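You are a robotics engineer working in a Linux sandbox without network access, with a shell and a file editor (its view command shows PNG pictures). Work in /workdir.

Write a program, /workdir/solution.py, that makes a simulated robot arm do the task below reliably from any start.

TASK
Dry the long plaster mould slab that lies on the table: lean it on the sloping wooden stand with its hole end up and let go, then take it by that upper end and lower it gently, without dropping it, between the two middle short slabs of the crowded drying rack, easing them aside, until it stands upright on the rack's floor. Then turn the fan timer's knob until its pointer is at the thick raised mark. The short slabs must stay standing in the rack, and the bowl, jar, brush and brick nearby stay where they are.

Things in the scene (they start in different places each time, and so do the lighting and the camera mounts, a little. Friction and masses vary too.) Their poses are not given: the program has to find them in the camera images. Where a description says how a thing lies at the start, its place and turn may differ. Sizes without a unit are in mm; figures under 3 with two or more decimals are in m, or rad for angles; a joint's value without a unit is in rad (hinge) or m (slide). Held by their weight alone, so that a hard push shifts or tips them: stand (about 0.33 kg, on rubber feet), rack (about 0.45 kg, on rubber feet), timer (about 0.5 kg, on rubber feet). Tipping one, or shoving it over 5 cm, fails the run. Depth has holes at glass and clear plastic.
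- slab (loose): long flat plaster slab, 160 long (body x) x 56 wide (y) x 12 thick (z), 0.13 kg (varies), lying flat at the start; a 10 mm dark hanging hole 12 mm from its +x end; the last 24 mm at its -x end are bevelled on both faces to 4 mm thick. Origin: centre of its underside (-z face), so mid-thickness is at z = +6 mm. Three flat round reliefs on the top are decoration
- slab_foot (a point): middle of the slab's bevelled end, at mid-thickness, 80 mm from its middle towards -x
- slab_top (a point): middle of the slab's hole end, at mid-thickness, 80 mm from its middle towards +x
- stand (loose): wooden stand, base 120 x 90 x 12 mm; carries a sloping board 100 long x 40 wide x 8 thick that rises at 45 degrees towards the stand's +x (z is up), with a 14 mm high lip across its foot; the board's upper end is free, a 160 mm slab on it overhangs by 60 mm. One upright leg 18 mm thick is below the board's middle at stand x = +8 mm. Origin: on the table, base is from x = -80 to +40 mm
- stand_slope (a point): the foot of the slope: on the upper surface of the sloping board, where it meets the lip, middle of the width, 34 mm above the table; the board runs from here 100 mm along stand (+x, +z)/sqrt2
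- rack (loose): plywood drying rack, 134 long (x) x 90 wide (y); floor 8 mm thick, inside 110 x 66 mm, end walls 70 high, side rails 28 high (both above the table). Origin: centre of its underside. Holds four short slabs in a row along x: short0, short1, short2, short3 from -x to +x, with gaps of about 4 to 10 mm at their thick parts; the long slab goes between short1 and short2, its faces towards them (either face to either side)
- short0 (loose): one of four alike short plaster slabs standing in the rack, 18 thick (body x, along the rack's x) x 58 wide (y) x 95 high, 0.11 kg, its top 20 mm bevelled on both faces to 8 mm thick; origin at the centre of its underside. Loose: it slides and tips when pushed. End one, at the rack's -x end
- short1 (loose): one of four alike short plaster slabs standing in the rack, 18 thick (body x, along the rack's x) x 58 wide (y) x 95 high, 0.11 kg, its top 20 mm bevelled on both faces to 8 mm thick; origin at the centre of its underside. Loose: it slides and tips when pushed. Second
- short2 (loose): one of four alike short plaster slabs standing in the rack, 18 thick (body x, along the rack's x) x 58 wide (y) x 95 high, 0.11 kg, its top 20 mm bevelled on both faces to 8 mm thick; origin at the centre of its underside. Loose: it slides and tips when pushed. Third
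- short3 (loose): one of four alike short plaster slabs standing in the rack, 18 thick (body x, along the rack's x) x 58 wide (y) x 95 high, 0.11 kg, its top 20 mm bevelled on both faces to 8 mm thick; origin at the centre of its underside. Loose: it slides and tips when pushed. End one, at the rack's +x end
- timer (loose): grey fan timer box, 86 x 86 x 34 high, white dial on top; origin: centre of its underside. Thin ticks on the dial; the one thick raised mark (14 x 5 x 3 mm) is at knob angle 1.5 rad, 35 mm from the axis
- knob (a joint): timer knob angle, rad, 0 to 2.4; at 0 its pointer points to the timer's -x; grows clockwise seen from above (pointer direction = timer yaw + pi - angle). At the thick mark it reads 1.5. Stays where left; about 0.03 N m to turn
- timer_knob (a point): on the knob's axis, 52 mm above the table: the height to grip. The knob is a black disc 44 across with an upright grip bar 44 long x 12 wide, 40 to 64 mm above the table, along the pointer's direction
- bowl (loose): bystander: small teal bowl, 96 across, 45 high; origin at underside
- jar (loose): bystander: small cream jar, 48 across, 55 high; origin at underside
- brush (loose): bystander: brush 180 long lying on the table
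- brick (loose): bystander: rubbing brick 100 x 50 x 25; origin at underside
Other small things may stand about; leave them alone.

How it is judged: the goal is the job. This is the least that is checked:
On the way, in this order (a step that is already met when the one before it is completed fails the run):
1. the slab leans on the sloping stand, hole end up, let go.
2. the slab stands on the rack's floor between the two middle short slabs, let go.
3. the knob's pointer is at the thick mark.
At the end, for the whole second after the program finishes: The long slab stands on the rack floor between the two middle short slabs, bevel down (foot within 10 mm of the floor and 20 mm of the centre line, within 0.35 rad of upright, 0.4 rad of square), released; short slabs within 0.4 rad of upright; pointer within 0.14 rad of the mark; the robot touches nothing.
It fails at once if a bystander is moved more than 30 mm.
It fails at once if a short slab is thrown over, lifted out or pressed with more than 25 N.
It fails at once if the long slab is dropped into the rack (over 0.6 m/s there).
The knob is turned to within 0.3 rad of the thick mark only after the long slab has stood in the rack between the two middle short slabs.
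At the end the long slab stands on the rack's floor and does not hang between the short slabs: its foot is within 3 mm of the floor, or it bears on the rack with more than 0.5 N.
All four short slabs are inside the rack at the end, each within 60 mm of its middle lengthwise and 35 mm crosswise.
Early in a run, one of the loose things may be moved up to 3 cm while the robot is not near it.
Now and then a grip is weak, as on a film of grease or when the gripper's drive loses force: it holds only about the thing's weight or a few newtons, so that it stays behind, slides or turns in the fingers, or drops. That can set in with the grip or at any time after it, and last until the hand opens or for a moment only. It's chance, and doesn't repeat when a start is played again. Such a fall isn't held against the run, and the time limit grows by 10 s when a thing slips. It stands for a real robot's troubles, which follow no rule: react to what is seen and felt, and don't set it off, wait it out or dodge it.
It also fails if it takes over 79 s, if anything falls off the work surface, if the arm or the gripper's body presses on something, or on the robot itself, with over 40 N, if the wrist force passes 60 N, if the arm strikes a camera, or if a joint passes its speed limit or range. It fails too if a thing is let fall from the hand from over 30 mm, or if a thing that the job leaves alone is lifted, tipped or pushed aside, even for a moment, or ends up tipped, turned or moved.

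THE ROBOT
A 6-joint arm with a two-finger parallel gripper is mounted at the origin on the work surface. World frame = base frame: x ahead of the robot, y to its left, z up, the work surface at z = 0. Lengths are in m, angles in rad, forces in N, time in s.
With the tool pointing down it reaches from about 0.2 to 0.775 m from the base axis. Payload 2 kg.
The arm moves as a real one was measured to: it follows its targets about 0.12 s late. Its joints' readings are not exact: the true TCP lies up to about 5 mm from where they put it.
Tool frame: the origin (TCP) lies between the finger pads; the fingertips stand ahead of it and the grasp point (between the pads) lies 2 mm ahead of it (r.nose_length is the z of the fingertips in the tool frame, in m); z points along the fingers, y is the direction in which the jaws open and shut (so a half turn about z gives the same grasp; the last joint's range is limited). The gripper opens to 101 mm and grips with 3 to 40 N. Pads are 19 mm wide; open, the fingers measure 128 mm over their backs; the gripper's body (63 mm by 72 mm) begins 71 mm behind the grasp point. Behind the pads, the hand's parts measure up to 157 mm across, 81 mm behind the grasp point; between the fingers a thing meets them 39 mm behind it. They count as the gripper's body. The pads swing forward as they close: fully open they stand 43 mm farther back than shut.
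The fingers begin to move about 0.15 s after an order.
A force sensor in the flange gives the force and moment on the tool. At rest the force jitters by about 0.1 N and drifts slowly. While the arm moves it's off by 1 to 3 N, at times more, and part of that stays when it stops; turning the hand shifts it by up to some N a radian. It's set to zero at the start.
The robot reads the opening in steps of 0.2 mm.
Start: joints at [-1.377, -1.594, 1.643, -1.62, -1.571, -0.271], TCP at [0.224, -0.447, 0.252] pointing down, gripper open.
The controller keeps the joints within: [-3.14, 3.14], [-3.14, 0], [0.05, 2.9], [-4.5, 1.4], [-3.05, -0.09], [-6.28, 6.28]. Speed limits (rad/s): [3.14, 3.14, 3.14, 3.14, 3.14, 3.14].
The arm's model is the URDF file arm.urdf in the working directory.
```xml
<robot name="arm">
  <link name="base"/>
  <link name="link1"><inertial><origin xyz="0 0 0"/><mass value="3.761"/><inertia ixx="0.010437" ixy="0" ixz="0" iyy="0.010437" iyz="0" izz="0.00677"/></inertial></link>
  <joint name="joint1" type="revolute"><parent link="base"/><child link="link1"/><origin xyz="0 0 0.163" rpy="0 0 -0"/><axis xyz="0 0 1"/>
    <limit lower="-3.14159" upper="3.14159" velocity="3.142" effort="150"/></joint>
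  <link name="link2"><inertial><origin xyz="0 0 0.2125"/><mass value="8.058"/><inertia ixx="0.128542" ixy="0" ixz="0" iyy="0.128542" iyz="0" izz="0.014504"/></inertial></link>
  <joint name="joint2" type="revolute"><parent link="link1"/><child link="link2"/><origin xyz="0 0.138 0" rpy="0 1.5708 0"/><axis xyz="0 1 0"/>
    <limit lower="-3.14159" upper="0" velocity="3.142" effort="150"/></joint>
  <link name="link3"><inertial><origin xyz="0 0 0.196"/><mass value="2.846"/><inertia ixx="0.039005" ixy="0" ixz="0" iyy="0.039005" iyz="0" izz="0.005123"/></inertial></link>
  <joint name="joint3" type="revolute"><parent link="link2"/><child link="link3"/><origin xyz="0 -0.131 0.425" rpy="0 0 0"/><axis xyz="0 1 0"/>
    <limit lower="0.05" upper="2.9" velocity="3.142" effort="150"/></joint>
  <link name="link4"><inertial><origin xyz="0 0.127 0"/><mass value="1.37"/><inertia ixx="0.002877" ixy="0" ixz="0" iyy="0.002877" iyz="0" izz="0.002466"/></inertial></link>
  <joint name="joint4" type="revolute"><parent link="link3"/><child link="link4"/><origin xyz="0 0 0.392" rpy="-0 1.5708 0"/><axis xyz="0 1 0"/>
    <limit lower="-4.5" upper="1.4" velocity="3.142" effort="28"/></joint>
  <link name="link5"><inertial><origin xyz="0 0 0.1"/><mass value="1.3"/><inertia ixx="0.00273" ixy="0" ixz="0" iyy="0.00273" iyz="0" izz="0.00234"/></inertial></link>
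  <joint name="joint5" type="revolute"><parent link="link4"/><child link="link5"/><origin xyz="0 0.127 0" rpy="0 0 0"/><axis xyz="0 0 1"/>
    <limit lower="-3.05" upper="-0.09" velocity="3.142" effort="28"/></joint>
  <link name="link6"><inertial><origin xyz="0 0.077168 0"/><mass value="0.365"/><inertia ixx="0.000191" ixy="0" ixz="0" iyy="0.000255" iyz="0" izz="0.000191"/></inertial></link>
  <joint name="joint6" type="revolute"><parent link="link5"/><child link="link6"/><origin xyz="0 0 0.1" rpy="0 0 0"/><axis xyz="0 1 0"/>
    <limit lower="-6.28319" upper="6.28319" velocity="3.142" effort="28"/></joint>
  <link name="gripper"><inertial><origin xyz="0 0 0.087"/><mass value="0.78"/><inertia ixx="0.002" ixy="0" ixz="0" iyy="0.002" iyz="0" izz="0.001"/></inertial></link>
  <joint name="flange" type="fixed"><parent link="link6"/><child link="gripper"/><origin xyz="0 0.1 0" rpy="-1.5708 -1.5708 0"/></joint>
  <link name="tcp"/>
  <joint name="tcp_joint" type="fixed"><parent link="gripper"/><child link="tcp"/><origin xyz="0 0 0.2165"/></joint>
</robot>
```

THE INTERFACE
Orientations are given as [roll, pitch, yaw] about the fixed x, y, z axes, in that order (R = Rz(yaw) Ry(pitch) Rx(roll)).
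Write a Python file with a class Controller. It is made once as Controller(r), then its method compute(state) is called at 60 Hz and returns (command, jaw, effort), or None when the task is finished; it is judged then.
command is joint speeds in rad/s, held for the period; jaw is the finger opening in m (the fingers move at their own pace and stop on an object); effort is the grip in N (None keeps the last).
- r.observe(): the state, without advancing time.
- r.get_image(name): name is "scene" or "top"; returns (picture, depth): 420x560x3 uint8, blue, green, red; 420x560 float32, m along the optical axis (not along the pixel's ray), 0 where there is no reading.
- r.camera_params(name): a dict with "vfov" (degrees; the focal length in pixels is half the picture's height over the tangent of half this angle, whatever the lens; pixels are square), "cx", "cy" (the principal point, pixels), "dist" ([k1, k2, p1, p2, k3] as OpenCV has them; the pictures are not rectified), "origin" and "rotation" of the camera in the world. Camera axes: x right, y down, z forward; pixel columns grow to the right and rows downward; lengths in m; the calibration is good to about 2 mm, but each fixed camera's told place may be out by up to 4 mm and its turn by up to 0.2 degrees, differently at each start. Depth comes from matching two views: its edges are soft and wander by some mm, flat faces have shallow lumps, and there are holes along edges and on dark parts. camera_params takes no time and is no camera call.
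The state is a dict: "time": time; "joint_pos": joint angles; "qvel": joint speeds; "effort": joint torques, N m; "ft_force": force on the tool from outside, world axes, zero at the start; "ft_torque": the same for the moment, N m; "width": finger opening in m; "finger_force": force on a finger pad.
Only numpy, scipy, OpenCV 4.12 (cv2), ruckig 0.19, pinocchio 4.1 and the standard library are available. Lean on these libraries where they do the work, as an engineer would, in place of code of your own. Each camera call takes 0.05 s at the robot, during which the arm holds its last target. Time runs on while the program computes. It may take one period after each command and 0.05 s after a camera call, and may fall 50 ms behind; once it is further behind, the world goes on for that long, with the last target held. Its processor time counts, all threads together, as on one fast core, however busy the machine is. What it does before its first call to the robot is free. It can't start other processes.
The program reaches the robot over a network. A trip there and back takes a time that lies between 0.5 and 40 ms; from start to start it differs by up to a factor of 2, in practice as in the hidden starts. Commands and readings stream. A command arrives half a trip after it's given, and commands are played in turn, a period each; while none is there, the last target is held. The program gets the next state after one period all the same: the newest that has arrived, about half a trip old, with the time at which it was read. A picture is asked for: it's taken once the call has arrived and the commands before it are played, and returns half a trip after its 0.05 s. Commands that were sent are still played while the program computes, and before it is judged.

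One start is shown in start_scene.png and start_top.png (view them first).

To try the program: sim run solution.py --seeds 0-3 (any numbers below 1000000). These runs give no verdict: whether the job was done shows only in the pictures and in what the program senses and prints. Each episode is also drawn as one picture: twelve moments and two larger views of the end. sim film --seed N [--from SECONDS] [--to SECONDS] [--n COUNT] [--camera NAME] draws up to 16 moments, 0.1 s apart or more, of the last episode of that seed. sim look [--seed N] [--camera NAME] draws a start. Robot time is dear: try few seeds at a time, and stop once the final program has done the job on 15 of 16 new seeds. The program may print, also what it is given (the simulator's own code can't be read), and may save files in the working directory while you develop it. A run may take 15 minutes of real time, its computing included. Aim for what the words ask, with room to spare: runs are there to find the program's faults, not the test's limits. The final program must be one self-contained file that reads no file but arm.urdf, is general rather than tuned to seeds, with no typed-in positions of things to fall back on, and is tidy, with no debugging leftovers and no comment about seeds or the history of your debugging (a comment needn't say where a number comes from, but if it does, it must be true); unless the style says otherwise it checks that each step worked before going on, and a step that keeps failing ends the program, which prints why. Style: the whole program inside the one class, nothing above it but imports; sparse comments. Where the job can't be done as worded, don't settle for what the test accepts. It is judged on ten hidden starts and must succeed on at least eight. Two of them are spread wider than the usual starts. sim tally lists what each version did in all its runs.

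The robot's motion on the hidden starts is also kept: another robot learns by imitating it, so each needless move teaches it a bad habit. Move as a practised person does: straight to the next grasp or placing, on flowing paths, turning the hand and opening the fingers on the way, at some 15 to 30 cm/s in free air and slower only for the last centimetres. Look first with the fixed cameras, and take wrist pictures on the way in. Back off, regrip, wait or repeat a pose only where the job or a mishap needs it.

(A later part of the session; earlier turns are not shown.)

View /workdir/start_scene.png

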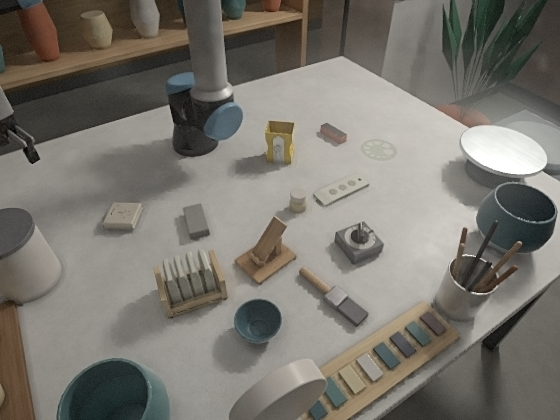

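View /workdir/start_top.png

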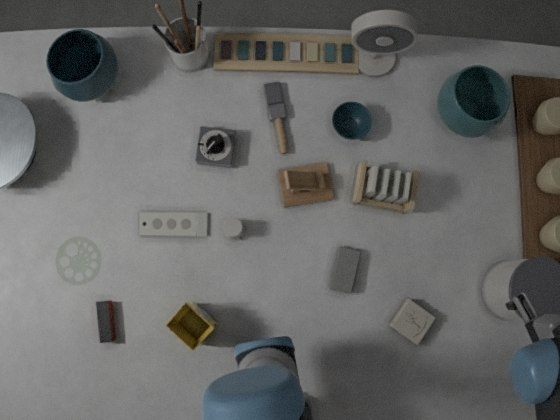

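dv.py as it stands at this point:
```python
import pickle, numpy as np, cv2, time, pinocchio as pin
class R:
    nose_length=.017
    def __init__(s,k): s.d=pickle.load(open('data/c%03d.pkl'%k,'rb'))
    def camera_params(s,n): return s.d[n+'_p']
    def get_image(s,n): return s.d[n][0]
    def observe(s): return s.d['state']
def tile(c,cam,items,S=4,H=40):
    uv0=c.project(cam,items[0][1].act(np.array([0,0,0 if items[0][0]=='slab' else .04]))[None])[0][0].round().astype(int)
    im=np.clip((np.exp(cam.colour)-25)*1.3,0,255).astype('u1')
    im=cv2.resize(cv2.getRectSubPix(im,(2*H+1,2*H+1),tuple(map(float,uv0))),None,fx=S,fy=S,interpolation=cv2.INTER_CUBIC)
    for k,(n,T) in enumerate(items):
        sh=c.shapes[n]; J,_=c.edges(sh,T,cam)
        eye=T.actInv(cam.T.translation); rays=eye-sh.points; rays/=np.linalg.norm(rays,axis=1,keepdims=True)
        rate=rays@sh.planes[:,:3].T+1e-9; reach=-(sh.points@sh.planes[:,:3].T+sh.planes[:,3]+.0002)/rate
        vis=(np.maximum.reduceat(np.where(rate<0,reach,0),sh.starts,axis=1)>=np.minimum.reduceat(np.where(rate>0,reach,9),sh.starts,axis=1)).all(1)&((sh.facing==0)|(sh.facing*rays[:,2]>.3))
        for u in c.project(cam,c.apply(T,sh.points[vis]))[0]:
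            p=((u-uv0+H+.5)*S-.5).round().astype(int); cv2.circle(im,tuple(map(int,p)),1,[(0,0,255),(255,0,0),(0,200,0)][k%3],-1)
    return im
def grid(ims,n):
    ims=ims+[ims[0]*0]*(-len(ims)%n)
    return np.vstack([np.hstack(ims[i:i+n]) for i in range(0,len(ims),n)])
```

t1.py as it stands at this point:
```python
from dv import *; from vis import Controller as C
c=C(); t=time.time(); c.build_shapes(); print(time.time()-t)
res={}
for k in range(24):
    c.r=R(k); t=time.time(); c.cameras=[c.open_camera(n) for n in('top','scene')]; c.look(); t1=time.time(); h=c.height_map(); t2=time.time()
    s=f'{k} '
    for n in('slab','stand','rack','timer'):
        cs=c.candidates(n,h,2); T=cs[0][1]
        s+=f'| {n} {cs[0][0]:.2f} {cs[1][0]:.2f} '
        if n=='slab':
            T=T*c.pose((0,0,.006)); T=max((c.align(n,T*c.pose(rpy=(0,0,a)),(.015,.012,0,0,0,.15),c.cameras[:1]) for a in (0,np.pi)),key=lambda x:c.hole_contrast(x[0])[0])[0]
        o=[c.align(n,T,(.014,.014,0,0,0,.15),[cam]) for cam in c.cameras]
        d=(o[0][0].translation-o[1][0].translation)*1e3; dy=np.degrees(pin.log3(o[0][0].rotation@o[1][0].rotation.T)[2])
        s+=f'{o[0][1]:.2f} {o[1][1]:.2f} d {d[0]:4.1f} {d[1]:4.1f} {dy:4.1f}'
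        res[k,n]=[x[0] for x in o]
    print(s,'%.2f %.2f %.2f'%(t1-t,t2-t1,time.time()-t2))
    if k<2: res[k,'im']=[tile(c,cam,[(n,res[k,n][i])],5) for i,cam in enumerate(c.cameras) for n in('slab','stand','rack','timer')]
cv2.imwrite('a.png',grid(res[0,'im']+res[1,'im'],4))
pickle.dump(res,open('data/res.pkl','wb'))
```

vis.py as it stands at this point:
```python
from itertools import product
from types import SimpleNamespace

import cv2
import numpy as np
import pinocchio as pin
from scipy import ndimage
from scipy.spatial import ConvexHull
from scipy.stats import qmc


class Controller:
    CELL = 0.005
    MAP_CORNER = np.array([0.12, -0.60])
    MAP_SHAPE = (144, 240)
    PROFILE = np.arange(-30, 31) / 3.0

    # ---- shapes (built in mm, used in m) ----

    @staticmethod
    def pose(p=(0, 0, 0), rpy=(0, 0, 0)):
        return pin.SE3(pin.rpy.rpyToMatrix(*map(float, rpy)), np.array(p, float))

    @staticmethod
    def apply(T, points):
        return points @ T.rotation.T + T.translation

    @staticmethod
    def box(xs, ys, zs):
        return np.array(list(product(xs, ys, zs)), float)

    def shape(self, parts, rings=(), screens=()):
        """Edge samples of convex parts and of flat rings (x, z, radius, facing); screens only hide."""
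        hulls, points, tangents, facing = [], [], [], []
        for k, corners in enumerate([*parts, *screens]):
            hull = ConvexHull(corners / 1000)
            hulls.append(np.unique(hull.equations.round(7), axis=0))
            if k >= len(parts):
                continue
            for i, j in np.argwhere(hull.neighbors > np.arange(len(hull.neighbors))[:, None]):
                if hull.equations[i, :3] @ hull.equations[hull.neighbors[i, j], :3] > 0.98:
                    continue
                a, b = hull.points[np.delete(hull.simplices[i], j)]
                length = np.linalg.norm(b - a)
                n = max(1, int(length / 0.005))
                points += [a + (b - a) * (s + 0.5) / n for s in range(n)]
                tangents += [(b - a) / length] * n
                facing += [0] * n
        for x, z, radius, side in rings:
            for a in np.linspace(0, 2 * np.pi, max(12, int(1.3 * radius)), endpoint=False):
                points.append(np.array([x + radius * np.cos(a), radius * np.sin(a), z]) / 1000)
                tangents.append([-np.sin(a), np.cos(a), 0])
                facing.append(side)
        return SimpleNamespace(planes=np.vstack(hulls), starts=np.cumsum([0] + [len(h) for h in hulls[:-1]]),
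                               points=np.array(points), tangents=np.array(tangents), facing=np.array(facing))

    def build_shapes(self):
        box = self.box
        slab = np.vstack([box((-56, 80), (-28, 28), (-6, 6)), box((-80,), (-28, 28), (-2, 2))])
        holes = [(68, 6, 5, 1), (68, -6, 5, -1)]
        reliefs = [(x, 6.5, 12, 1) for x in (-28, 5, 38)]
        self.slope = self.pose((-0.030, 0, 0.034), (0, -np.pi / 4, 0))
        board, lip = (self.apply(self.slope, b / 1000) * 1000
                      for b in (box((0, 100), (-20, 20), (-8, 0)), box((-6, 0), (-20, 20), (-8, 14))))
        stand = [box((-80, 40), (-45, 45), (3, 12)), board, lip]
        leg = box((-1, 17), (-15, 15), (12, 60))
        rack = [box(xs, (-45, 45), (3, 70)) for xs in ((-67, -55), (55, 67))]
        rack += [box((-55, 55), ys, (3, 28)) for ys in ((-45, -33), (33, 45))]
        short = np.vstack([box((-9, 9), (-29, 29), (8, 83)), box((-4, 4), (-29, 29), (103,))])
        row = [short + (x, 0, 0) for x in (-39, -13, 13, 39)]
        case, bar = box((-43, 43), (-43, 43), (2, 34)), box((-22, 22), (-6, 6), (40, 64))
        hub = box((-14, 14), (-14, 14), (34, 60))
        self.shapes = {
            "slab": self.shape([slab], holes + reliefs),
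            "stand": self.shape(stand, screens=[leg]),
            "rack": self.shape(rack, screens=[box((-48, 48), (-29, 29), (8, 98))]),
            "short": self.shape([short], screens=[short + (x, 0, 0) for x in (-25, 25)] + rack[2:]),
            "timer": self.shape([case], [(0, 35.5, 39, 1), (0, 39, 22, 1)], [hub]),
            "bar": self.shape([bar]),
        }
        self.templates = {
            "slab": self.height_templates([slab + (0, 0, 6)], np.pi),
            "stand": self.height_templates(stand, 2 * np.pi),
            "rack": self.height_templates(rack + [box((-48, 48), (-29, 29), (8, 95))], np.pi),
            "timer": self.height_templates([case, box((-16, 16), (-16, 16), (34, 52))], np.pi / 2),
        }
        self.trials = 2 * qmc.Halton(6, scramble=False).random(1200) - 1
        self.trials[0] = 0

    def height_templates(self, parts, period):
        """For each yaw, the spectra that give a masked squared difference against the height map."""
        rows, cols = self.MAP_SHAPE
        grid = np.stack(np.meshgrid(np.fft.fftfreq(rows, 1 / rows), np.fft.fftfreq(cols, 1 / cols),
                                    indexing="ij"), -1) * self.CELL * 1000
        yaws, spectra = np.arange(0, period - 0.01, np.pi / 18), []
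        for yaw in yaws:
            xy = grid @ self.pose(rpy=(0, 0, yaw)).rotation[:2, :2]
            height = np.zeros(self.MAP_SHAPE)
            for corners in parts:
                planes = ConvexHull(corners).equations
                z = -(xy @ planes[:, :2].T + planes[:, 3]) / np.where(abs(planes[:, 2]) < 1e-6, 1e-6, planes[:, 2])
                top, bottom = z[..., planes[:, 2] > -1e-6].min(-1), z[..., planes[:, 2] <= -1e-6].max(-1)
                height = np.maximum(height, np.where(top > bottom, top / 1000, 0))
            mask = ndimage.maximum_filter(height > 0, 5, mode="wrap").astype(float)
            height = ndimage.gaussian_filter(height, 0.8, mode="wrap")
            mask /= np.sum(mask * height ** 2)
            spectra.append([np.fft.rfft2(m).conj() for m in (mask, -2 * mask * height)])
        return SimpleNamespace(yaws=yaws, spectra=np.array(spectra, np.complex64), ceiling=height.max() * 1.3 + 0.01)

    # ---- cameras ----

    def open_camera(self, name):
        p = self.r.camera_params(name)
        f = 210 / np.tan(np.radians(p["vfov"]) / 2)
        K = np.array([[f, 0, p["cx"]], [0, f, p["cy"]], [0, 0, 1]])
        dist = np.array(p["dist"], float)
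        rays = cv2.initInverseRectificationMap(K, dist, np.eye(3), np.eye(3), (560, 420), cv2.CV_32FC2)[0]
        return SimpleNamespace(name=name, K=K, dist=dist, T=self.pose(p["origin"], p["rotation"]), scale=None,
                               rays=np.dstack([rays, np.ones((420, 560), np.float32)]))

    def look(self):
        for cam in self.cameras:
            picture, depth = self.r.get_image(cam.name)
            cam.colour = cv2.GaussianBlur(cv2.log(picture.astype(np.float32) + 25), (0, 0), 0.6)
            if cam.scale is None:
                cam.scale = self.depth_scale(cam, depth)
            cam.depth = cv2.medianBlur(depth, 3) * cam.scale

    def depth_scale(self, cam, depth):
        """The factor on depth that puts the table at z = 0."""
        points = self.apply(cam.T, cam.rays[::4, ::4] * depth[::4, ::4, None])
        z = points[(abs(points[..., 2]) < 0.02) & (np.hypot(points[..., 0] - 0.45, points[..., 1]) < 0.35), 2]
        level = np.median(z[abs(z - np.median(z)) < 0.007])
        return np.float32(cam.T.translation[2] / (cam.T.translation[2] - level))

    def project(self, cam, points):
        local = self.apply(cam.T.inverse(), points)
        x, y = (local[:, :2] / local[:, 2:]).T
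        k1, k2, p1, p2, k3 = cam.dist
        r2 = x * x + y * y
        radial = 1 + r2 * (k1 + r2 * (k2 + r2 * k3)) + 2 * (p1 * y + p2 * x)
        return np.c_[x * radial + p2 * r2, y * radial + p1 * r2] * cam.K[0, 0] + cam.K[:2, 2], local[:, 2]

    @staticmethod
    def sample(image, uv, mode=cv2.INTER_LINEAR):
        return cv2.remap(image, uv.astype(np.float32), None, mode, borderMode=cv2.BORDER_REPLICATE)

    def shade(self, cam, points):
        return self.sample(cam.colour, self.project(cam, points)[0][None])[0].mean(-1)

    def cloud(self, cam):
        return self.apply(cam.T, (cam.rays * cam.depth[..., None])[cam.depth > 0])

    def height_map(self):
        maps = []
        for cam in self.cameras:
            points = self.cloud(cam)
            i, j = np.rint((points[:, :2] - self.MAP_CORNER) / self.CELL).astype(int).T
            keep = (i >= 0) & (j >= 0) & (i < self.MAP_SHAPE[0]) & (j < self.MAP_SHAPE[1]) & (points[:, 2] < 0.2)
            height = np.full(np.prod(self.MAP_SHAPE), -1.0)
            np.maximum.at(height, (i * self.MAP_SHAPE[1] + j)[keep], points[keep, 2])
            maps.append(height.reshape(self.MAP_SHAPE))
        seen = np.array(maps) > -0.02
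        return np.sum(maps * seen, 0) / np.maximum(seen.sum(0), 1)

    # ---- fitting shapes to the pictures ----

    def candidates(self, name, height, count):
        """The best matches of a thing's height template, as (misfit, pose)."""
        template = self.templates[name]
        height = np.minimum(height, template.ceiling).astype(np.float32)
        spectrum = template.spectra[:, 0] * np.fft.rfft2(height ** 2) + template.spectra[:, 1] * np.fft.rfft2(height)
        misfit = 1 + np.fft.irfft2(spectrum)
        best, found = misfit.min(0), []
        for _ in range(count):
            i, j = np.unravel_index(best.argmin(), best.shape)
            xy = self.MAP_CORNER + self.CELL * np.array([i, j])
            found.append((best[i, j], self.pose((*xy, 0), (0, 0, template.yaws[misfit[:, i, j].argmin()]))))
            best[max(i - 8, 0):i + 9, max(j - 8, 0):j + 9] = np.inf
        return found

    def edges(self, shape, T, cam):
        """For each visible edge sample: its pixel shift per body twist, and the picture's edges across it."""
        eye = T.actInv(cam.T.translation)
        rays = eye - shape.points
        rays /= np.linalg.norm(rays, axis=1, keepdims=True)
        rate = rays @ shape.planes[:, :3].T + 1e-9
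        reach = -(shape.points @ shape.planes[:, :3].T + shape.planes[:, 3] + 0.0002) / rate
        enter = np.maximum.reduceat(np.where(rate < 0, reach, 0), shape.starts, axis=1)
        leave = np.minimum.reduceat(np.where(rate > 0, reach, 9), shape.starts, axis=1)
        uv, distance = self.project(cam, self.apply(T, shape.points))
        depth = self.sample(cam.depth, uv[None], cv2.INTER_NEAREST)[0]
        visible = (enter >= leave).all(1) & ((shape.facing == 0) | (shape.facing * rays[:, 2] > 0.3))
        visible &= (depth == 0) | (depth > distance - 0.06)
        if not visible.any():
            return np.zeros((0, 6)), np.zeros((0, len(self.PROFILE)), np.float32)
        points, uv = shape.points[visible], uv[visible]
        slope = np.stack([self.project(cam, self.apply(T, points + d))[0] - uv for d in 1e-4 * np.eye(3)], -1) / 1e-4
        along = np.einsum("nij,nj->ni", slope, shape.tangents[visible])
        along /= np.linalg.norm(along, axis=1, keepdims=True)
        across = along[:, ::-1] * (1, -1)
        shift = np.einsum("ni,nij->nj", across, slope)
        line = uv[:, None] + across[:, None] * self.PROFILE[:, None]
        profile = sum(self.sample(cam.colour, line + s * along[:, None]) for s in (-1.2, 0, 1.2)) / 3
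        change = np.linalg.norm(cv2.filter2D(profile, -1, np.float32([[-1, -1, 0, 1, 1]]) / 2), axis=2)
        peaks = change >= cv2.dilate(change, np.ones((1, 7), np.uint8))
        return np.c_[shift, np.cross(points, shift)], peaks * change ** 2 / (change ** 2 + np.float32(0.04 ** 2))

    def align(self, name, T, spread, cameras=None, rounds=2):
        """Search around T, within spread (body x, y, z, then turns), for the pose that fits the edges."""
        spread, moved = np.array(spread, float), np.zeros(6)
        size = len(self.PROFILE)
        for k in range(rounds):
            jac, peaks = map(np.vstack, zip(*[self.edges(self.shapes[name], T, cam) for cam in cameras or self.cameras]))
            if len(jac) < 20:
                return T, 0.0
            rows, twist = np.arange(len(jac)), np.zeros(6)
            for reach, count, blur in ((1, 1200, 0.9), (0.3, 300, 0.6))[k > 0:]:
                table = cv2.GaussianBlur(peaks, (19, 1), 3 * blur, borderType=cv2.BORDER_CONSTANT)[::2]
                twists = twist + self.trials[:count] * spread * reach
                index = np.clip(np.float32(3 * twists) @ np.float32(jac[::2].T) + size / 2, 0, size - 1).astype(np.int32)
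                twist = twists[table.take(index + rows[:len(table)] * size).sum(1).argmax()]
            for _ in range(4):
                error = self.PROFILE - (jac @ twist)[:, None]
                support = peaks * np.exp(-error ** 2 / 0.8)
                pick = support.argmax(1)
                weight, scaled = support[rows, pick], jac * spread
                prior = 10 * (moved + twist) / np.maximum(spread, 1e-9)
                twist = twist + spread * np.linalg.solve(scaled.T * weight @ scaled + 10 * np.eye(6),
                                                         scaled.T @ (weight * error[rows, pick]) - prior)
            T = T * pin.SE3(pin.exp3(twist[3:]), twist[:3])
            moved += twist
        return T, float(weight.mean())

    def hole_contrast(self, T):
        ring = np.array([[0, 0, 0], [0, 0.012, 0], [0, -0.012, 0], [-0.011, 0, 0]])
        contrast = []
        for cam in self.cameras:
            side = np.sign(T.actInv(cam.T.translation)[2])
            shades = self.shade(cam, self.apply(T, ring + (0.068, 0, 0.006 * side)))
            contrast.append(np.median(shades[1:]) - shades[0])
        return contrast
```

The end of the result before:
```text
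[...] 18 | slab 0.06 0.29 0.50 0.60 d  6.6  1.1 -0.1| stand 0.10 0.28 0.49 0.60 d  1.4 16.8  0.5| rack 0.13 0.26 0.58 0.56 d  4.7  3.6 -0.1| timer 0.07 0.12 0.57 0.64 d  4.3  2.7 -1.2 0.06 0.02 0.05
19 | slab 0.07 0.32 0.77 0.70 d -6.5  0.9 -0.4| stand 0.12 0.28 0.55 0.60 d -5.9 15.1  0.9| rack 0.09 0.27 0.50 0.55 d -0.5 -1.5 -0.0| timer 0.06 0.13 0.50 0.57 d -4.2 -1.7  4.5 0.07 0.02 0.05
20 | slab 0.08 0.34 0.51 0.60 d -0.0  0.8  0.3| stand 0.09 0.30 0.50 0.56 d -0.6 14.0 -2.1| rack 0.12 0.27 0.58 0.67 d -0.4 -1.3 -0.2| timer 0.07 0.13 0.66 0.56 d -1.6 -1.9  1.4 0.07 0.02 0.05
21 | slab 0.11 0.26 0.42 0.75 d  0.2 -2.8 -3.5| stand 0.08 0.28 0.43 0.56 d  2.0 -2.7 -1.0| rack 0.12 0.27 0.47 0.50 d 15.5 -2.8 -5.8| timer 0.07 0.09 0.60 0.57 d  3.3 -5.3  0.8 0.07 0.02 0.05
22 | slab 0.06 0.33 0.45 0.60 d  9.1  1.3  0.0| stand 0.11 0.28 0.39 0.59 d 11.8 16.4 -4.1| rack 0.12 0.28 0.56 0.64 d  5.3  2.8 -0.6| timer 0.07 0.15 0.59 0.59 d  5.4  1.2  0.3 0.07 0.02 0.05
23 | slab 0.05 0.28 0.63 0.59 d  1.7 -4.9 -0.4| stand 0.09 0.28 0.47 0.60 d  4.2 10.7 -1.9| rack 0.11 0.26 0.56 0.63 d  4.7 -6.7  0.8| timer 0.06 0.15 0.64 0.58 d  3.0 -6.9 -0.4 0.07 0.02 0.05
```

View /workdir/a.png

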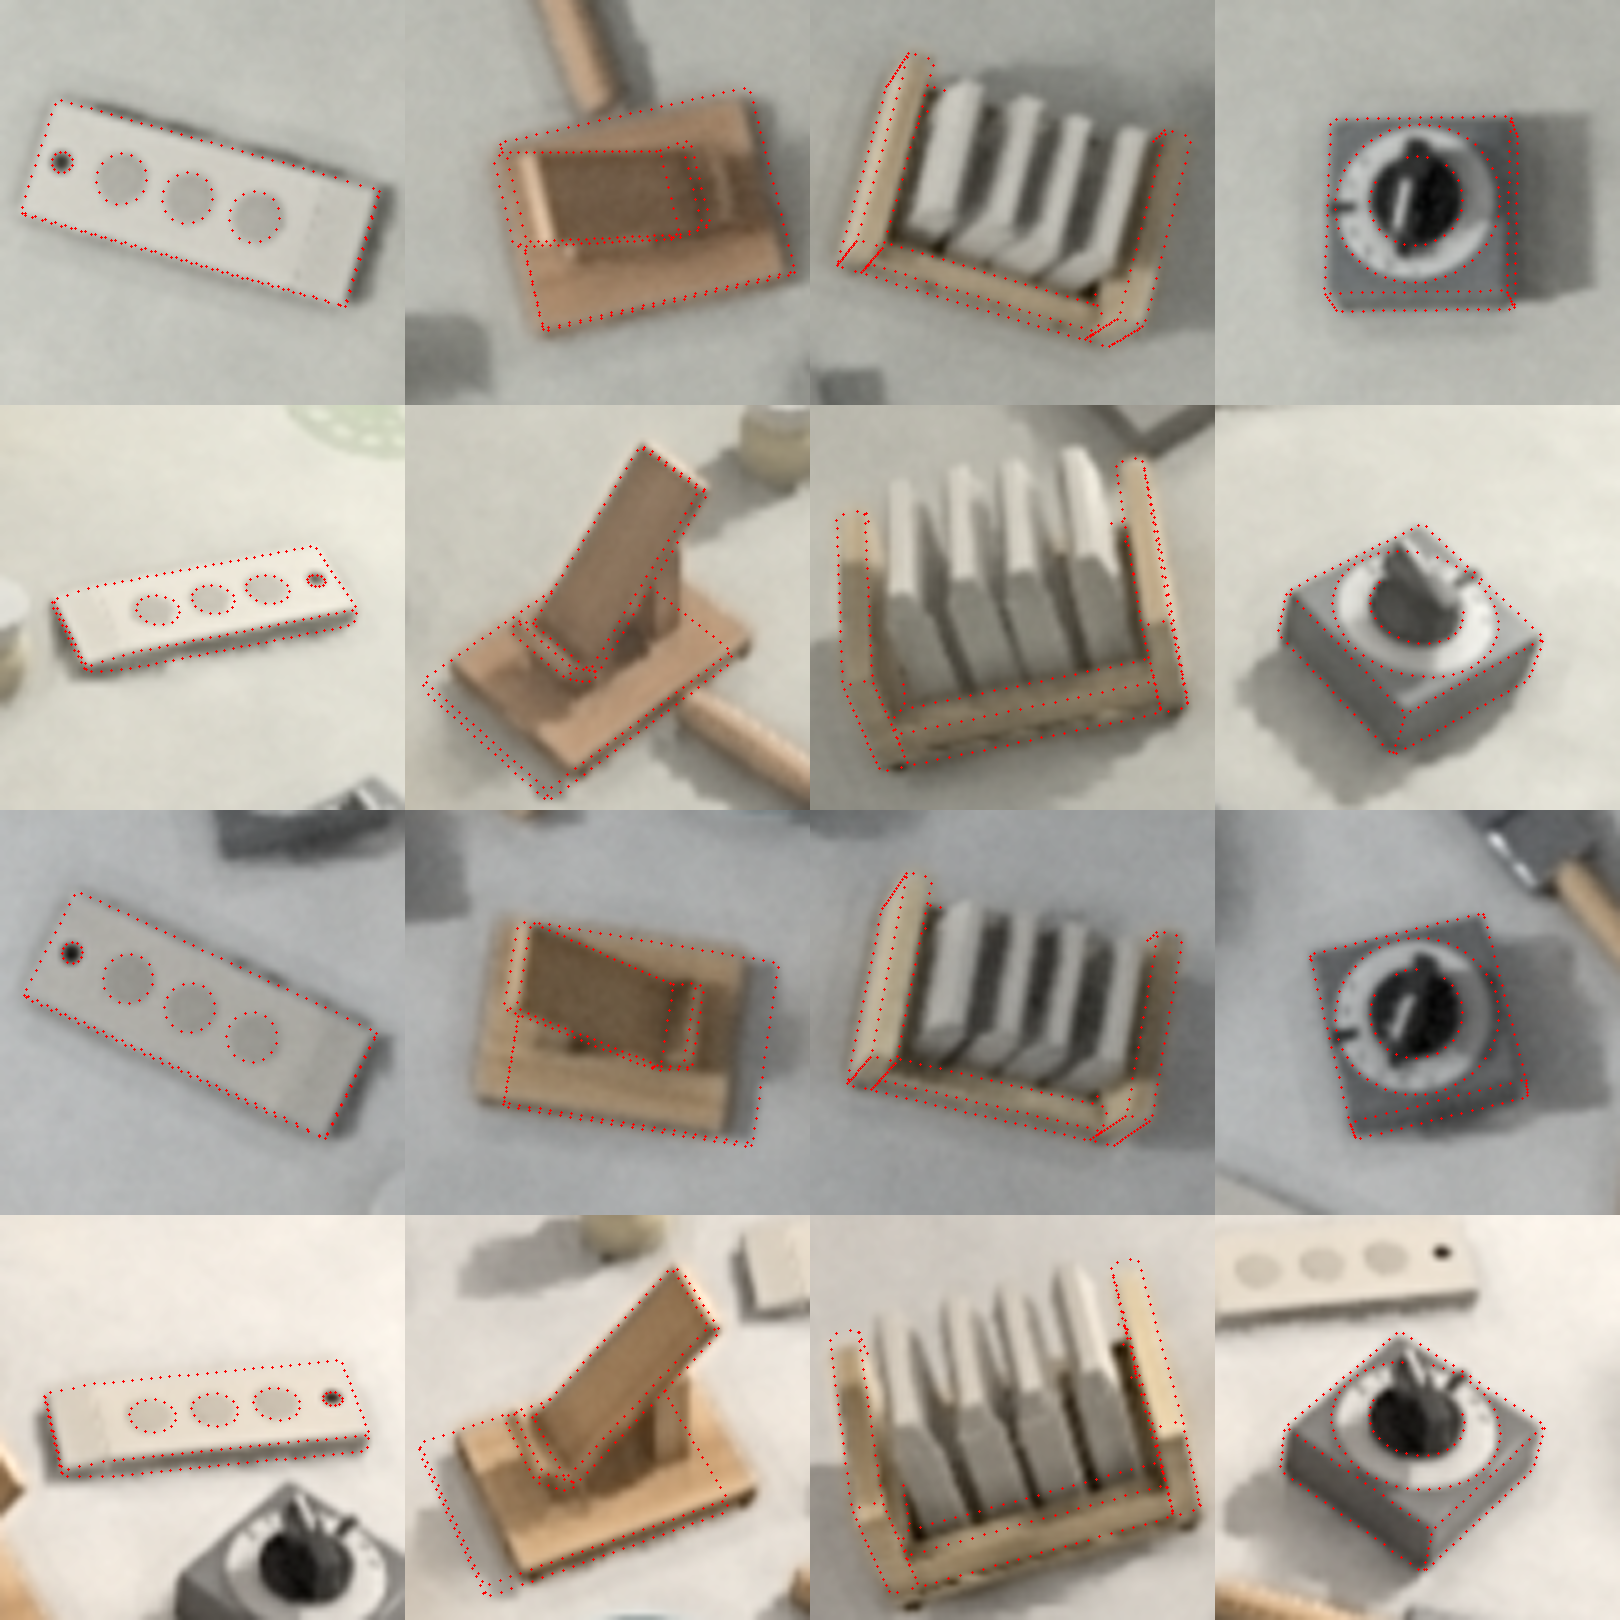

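```bash
cd /workdir; sed -i 's/self.pose((-0.030, 0, 0.034)/self.pose((-0.045, 0, 0.034)/' vis.py; OMP_NUM_THREADS=1 python t1.py >/dev/null
cat > t2.py <<'E'
from dv import *; from vis import Controller as C
c=C(); c.build_shapes(); res=pickle.load(open('data/res.pkl','rb')); cams=[]
for k in range(24):
    c.r=R(k); c.cameras=[c.open_camera(n) for n in('top','scene')]; c.look(); cams.append(c.cameras)
box=c.box
def stand(x0=-45,zb=3,lt=6,lw=20,lh=14,zt=12,z0=34):
    sl=c.pose((x0/1000,0,z0/1000),(0,-np.pi/4,0))
    b,l=(c.apply(sl,b/1000)*1000 for b in(box((0,100),(-20,20),(-8,0)),box((-lt,0),(-lw,lw),(-8,lh))))
    return c.shape([box((-80,40),(-45,45),(zb,zt)),b,l],screens=[box((-1,17),(-15,15),(12,72))])
def rack(zb=3,zw=70,zr=28,w=45,l=67):
    return c.shape([box(xs,(-w,w),(zb,zw)) for xs in((-l,-55),(55,l))]+[box((-55,55),ys,(zb,zr)) for ys in((-w,-33),(33,w))],screens=[box((-48,48),(-29,29),(8,98))])
def timer(zb=2,zt=34,rd=39,zd=35.5,zk=39,w=43):
    return c.shape([box((-w,w),(-w,w),(zb,zt))],[(0,zd,rd,1),(0,zk,22,1)],[box((-14,14),(-14,14),(34,60))])
def slab(a=-28,b=5,d=38,r=12,z=6.5):
    return c.shape([np.vstack([box((-56,80),(-28,28),(-6,6)),box((-80,),(-28,28),(-2,2))])],[(68,6,5,1)]+[(x,z,r,1) for x in(a,b,d)])
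for n,f,ps in(('stand',stand,dict(x0=(-48,-46,-45,-44,-42),zb=(0,2,3,4,5),lt=(4,6,8,10),lw=(18,20,22,25,30),lh=(10,12,14,16),zt=(10,12,14,16))),('rack',rack,dict(zb=(0,2,3,4,5),zw=(68,70,72),zr=(26,28,30))),('timer',timer,dict(zb=(0,2,3,4,5),zt=(32,34,36),rd=(37,38,39,40,41,42),zd=(34,35,36,37),zk=(36,38,40,42),w=(42,43,44))),('slab',slab,dict(a=(-29,-28,-27,-26),b=(4,5,6,7),d=(37,38,39,40),r=(11,12,13)))):
    for p,vs in ps.items():
        o=[]
        for v in vs:
            c.shapes['x']=f(**{p:v}); o.append(np.mean([c.align('x',res[k,n][i],(.004,.004,0,0,0,.04),[cams[k][i]])[1] for k in range(24) for i in(0,1)]))
        print(n,p,[(v,round(float(x),3)) for v,x in zip(vs,o)])
ims=[]
g=np.stack(np.meshgrid(np.linspace(-.06,.06,400),np.linspace(.06,-.06,400)),-1).reshape(-1,2)
for i in(0,1):
  for z in(.036,.039,.064):
    A=[]
    for k in range(24):
        T=res[k,'timer'][i]; T=min((T*c.pose(rpy=(0,0,a*np.pi/2)) for a in range(4)),key=lambda T:-T.rotation[0,0])
        A.append(np.exp(c.sample(cams[k][i].colour,c.project(cams[k][i],c.apply(T,np.c_[g,np.full(len(g),z)]))[0].reshape(400,400,2)))-25)
    ims.append(np.clip(np.mean(A,0)*1.5,0,255).astype('u1'))
cv2.imwrite('b.png',grid(ims,3))
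E
OMP_NUM_THREADS=1 python t2.py
```

View /workdir/b.png

```text
stand x0 [(-48, 0.594), (-46, 0.605), (-45, 0.606), (-44, 0.609), (-42, 0.597)]
stand zb [(0, 0.606), (2, 0.61), (3, 0.606), (4, 0.599), (5, 0.591)]
stand lt [(4, 0.604), (6, 0.606), (8, 0.599), (10, 0.591)]
stand lw [(18, 0.604), (20, 0.606), (22, 0.602), (25, 0.588), (30, 0.576)]
stand lh [(10, 0.599), (12, 0.606), (14, 0.606), (16, 0.604)]
stand zt [(10, 0.592), (12, 0.606), (14, 0.602), (16, 0.582)]
rack zb [(0, 0.599), (2, 0.594), (3, 0.594), (4, 0.593), (5, 0.592)]
rack zw [(68, 0.597), (70, 0.594), (72, 0.583)]
rack zr [(26, 0.591), (28, 0.594), (30, 0.592)]
timer zb [(0, 0.575), (2, 0.581), (3, 0.579), (4, 0.577), (5, 0.577)]
timer zt [(32, 0.593), (34, 0.581), (36, 0.587)]
timer rd [(37, 0.677), (38, 0.643), (39, 0.581), (40, 0.539), (41, 0.527), (42, 0.54)]
timer zd [(34, 0.576), (35, 0.576), (36, 0.583), (37, 0.588)]
timer zk [(36, 0.581), (38, 0.582), (40, 0.577), (42, 0.569)]
timer w [(42, 0.631), (43, 0.581), (44, 0.514)]
slab a [(-29, 0.641), (-28, 0.631), (-27, 0.623), (-26, 0.617)]
slab b [(4, 0.638), (5, 0.631), (6, 0.622), (7, 0.614)]
slab d [(37, 0.632), (38, 0.631), (39, 0.626), (40, 0.618)]
slab r [(11, 0.625), (12, 0.631), (13, 0.619)]
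```

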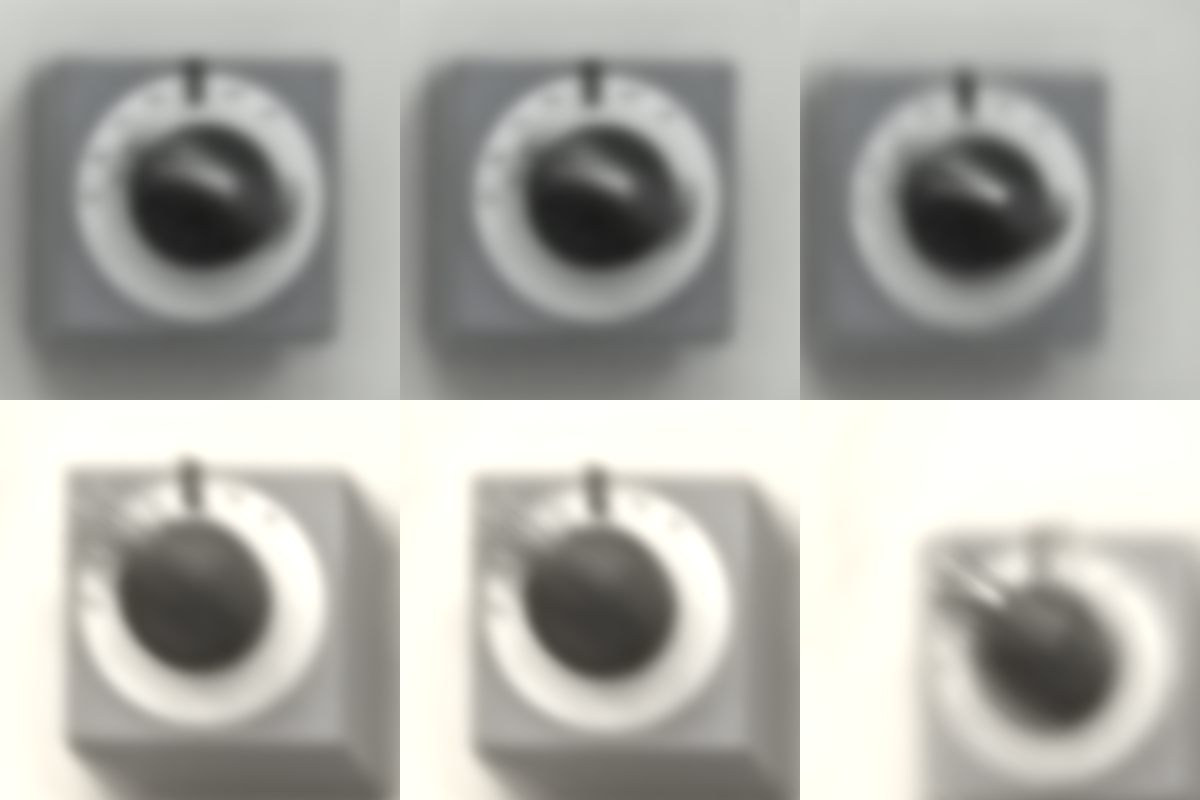

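```bash
cd /workdir; python - <<'E'
s=open('vis.py').read()
s=s.replace("cv2.GaussianBlur(cv2.log(picture.astype(np.float32) + 25), (0, 0), 0.6)","cv2.GaussianBlur(picture.astype(np.float32) + 25, (0, 0), 0.5)")
s=s.replace("        peaks = change >=","        change /= profile.mean((1, 2))[:, None]\n        peaks = change >=")
s=s.replace("return self.sample(cam.colour, self.project(cam, points)[0][None])[0].mean(-1)","return np.log(self.sample(cam.colour, self.project(cam, points)[0][None])[0].mean(-1))")
s=s.replace("(0, 35.5, 39, 1), (0, 39, 22, 1)","(0, 35.5, 37, 1), (0, 38, 22, 1)").replace("(-28, 5, 38)","(-30, 4, 38)").replace("(-45, 45), (3, 12)","(-45, 45), (2, 12)").replace("(12, 60))","(12, 72))")
open('vis.py','w').write(s)
s=open('t2.py').read()
s=s.replace("rd=39","rd=37").replace("rd=(37,38,39,40,41,42)","rd=(35,36,37,38,39)").replace("a=-28,b=5","a=-30,b=4").replace("a=(-29,-28,-27,-26),b=(4,5,6,7),d=(37,38,39,40)","a=(-32,-31,-30,-29,-28),b=(2,3,4,5),d=(36,37,38,39)").replace("w=(42,43,44)","w=(41,42,43,44)")
open('t2.py','w').write(s)
E
export OMP_NUM_THREADS=1; python t1.py; python t2.py
```

```text
0.393812894821167
0 | slab 0.08 0.28 0.84 0.78 d  9.5 -2.6 -0.1| stand 0.10 0.26 0.50 0.71 d 10.3 -0.9  1.5| rack 0.11 0.27 0.62 0.60 d  8.8  1.3  0.1| timer 0.08 0.14 0.67 0.69 d  8.0 -1.4 -0.2 0.07 0.02 0.05
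1 | slab 0.10 0.37 0.72 0.68 d  5.0 -1.0 -0.5| stand 0.08 0.27 0.54 0.68 d  3.9  0.3 -1.5| rack 0.10 0.28 0.69 0.67 d  9.4 -3.7  1.1| timer 0.09 0.15 0.68 0.74 d  5.7 -1.5  0.1 0.07 0.02 0.05
2 | slab 0.07 0.33 0.74 0.75 d -0.4 -0.5 -0.0| stand 0.06 0.27 0.57 0.70 d -1.4  1.3 -0.9| rack 0.17 0.27 0.53 0.59 d  5.5 -2.6 -0.5| timer 0.07 0.14 0.63 0.65 d  0.2 -1.0 -4.2 0.07 0.02 0.04
3 | slab 0.09 0.31 0.59 0.66 d -6.4  8.1  0.2| stand 0.10 0.27 0.50 0.59 d -3.7  4.8 -0.5| rack 0.16 0.25 0.44 0.59 d -3.0  7.8 -3.9| timer 0.10 0.12 0.66 0.71 d -5.5  7.8 -0.2 0.06 0.02 0.05
4 | slab 0.06 0.33 0.69 0.64 d  1.2 -3.2 -1.1| stand 0.09 0.24 0.54 0.68 d  2.4  4.4 -0.2| rack 0.16 0.25 0.69 0.59 d -1.3 -1.6 -0.5| timer 0.05 0.12 0.69 0.73 d  0.4 -4.7 -0.1 0.07 0.02 0.05
5 | slab 0.08 0.34 0.67 0.68 d -0.5  0.9 -0.5| stand 0.06 0.27 0.48 0.73 d -2.6  1.1 -1.3| rack 0.10 0.29 0.58 0.66 d  0.9  0.3 -0.4| timer 0.06 0.10 0.64 0.73 d -1.1  0.0 -0.2 0.07 0.02 0.05
6 | slab 0.06 0.35 0.57 0.70 d -3.2 -2.1 -0.4| stand 0.08 0.28 0.46 0.68 d -3.1 -3.2 -1.1| rack 0.12 0.26 0.53 0.62 d -2.9 -2.0  1.3| timer 0.08 0.11 0.68 0.63 d -2.1 -2.3 -0.1 0.07 0.02 0.04
7 | slab 0.08 0.36 0.70 0.65 d -1.2 -4.1 -0.5| stand 0.10 0.28 0.59 0.72 d -0.6 -4.2 -0.3| rack 0.10 0.24 0.64 0.59 d  0.8 -2.4 -0.2| timer 0.07 0.14 0.66 0.65 d -0.9 -1.9  0.8 0.07 0.02 0.05
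8 | slab 0.09 0.24 0.71 0.69 d -6.6  3.5  0.2| stand 0.10 0.27 0.57 0.60 d -6.1 -0.3  0.1| rack 0.12 0.25 0.57 0.60 d  2.5 -2.6  0.3| timer 0.08 0.14 0.68 0.52 d -5.0  0.7  0.6 0.07 0.02 0.05
9 | slab 0.08 0.28 0.77 0.78 d  7.4 -1.9 -0.3| stand 0.09 0.26 0.53 0.72 d  6.8 -2.9 -0.3| rack 0.14 0.27 0.61 0.70 d  6.0 -0.8  0.1| timer 0.05 0.15 0.65 0.77 d  8.1 -1.9 -2.4 0.07 0.02 0.05
10 | slab 0.13 0.35 0.67 0.55 d -2.1 -3.9 -0.6| stand 0.05 0.27 0.53 0.67 d  0.7 -5.4 -0.3| rack 0.11 0.30 0.66 0.63 d -2.7 -3.7 -1.4| timer 0.08 0.15 0.63 0.65 d -2.1 -4.4 -0.9 0.07 0.02 0.05
11 | slab 0.08 0.34 0.67 0.68 d -2.1  2.3 -0.5| stand 0.09 0.30 0.54 0.73 d -1.8  4.6 -2.0| rack 0.16 0.27 0.62 0.73 d -2.9  1.3 -0.4| timer 0.09 0.10 0.70 0.67 d -2.2  1.9 -0.6 0.07 0.02 0.04
12 | slab 0.10 0.35 0.83 0.75 d -5.8  4.8 -0.5| stand 0.12 0.26 0.60 0.70 d -5.2  4.0  1.8| rack 0.14 0.23 0.66 0.64 d -2.0  0.6 -0.6| timer 0.06 0.15 0.71 0.74 d -3.6  2.7 -0.2 0.06 0.02 0.04
13 | slab 0.06 0.32 0.75 0.75 d  2.8  1.6 -0.3| stand 0.07 0.26 0.49 0.71 d  5.1  4.0  1.2| rack 0.12 0.30 0.52 0.69 d  5.2 -0.5  0.4| timer 0.04 0.12 0.70 0.77 d  4.2  0.8 -0.8 0.07 0.02 0.04
14 | slab 0.07 0.29 0.68 0.67 d -1.2  0.7 -0.3| stand 0.08 0.26 0.57 0.77 d -1.2  0.8 -0.6| rack 0.14 0.25 0.60 0.69 d -2.7  1.1 -0.5| timer 0.08 0.15 0.63 0.76 d -0.3  0.4  2.2 0.07 0.02 0.05
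15 | slab 0.07 0.35 0.75 0.72 d -2.7  2.7 -0.4| stand 0.08 0.28 0.53 0.75 d  0.1  6.7 -0.9| rack 0.10 0.29 0.51 0.62 d -1.7  1.2  0.3| timer 0.08 0.13 0.71 0.77 d -1.8  2.9 -0.2 0.07 0.02 0.04
16 | slab 0.07 0.42 0.58 0.59 d -5.7 -4.6 -0.4| stand 0.09 0.27 0.53 0.68 d -6.1 -0.7 -1.1| rack 0.11 0.26 0.51 0.64 d -6.4 -7.7 -1.0| timer 0.07 0.12 0.70 0.74 d -4.7 -5.3  0.2 0.06 0.02 0.05
17 | slab 0.08 0.27 0.53 0.64 d -7.6  6.1 -0.3| stand 0.08 0.26 0.57 0.70 d -7.6  5.5 -1.4| rack 0.18 0.25 0.56 0.65 d -1.4  5.1 -0.5| timer 0.10 0.13 0.76 0.71 d -6.7  4.3 -0.4 0.07 0.02 0.05
18 | slab 0.06 0.29 0.51 0.65 d  6.4  0.8  0.0| stand 0.10 0.27 0.55 0.72 d  3.9  1.3  0.2| rack 0.13 0.26 0.60 0.60 d  4.7  3.4 -0.3| timer 0.07 0.12 0.71 0.73 d  3.7  2.5 -1.2 0.06 0.02 0.05
19 | slab 0.07 0.32 0.81 0.75 d -6.3  0.9 -0.4| stand 0.11 0.27 0.62 0.74 d -5.1  0.4 -0.5| rack 0.09 0.27 0.51 0.58 d -0.3 -1.4  0.1| timer 0.06 0.13 0.62 0.70 d -4.4  0.3  3.5 0.07 0.02 0.05
20 | slab 0.08 0.34 0.54 0.64 d -0.5  0.7  0.0| stand 0.10 0.28 0.55 0.66 d -1.5 -0.2 -0.8| rack 0.12 0.27 0.59 0.67 d -1.0 -1.4 -0.2| timer 0.07 0.13 0.76 0.66 d -2.1 -0.4  0.8 0.06 0.02 0.04
21 | slab 0.11 0.26 0.43 0.75 d  0.2 -2.9 -3.3| stand 0.07 0.27 0.41 0.63 d  1.1 -3.0 -3.1| rack 0.12 0.27 0.50 0.57 d  6.3 -5.7 -0.1| timer 0.07 0.09 0.71 0.66 d  2.2 -3.9  0.9 0.07 0.02 0.05
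22 | slab 0.06 0.33 0.48 0.65 d  8.9  1.1  0.1| stand 0.09 0.27 0.50 0.74 d  6.2  3.5 -1.3| rack 0.12 0.28 0.56 0.66 d  5.0  2.9 -0.7| timer 0.07 0.15 0.72 0.74 d  6.3  1.6  0.0 0.07 0.02 0.04
23 | slab 0.05 0.28 0.67 0.63 d  1.6 -4.9 -0.4| stand 0.08 0.27 0.52 0.72 d  1.5 -3.8 -1.0| rack 0.11 0.26 0.59 0.68 d -0.1 -6.1  0.4| timer 0.06 0.15 0.75 0.73 d  2.1 -6.0 -0.8 0.06 0.02 0.04
stand x0 [(-48, 0.603), (-46, 0.612), (-45, 0.614), (-44, 0.615), (-42, 0.602)]
stand zb [(0, 0.615), (2, 0.617), (3, 0.614), (4, 0.607), (5, 0.598)]
stand lt [(4, 0.61), (6, 0.614), (8, 0.607), (10, 0.599)]
stand lw [(18, 0.609), (20, 0.614), (22, 0.607), (25, 0.594), (30, 0.582)]
stand lh [(10, 0.603), (12, 0.613), (14, 0.614), (16, 0.613)]
stand zt [(10, 0.599), (12, 0.614), (14, 0.607), (16, 0.586)]
rack zb [(0, 0.613), (2, 0.61), (3, 0.609), (4, 0.606), (5, 0.608)]
rack zw [(68, 0.611), (70, 0.609), (72, 0.599)]
rack zr [(26, 0.607), (28, 0.609), (30, 0.607)]
timer zb [(0, 0.676), (2, 0.691), (3, 0.695), (4, 0.694), (5, 0.693)]
timer zt [(32, 0.695), (34, 0.691), (36, 0.6)]
timer rd [(35, 0.598), (36, 0.664), (37, 0.691), (38, 0.649), (39, 0.582)]
timer zd [(34, 0.682), (35, 0.691), (36, 0.69), (37, 0.686)]
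timer zk [(36, 0.692), (38, 0.694), (40, 0.685), (42, 0.673)]
timer w [(41, 0.72), (42, 0.758), (43, 0.691), (44, 0.585)]
slab a [(-32, 0.673), (-31, 0.676), (-30, 0.672), (-29, 0.664), (-28, 0.655)]
slab b [(2, 0.674), (3, 0.677), (4, 0.672), (5, 0.665)]
slab d [(36, 0.674), (37, 0.676), (38, 0.672), (39, 0.665)]
slab r [(11, 0.66), (12, 0.672), (13, 0.657)]
/workdir/dv.py:10: RuntimeWarning: overflow encountered in exp
  im=np.clip((np.exp(cam.colour)-25)*1.3,0,255).astype('u1')
/workdir/dv.py:10: RuntimeWarning: overflow encountered in multiply
  im=np.clip((np.exp(cam.colour)-25)*1.3,0,255).astype('u1')
/workdir/t2.py:29: RuntimeWarning: overflow encountered in exp
  A.append(np.exp(c.sample(cams[k][i].colour,c.project(cams[k][i],c.apply(T,np.c_[g,np.full(len(g),z)]))[0].reshape(400,400,2)))-25)
numpy/_core/_methods.py:134: RuntimeWarning: overflow encountered in reduce
  ret = umr_sum(arr, axis, dtype, out, keepdims, where=where)
```

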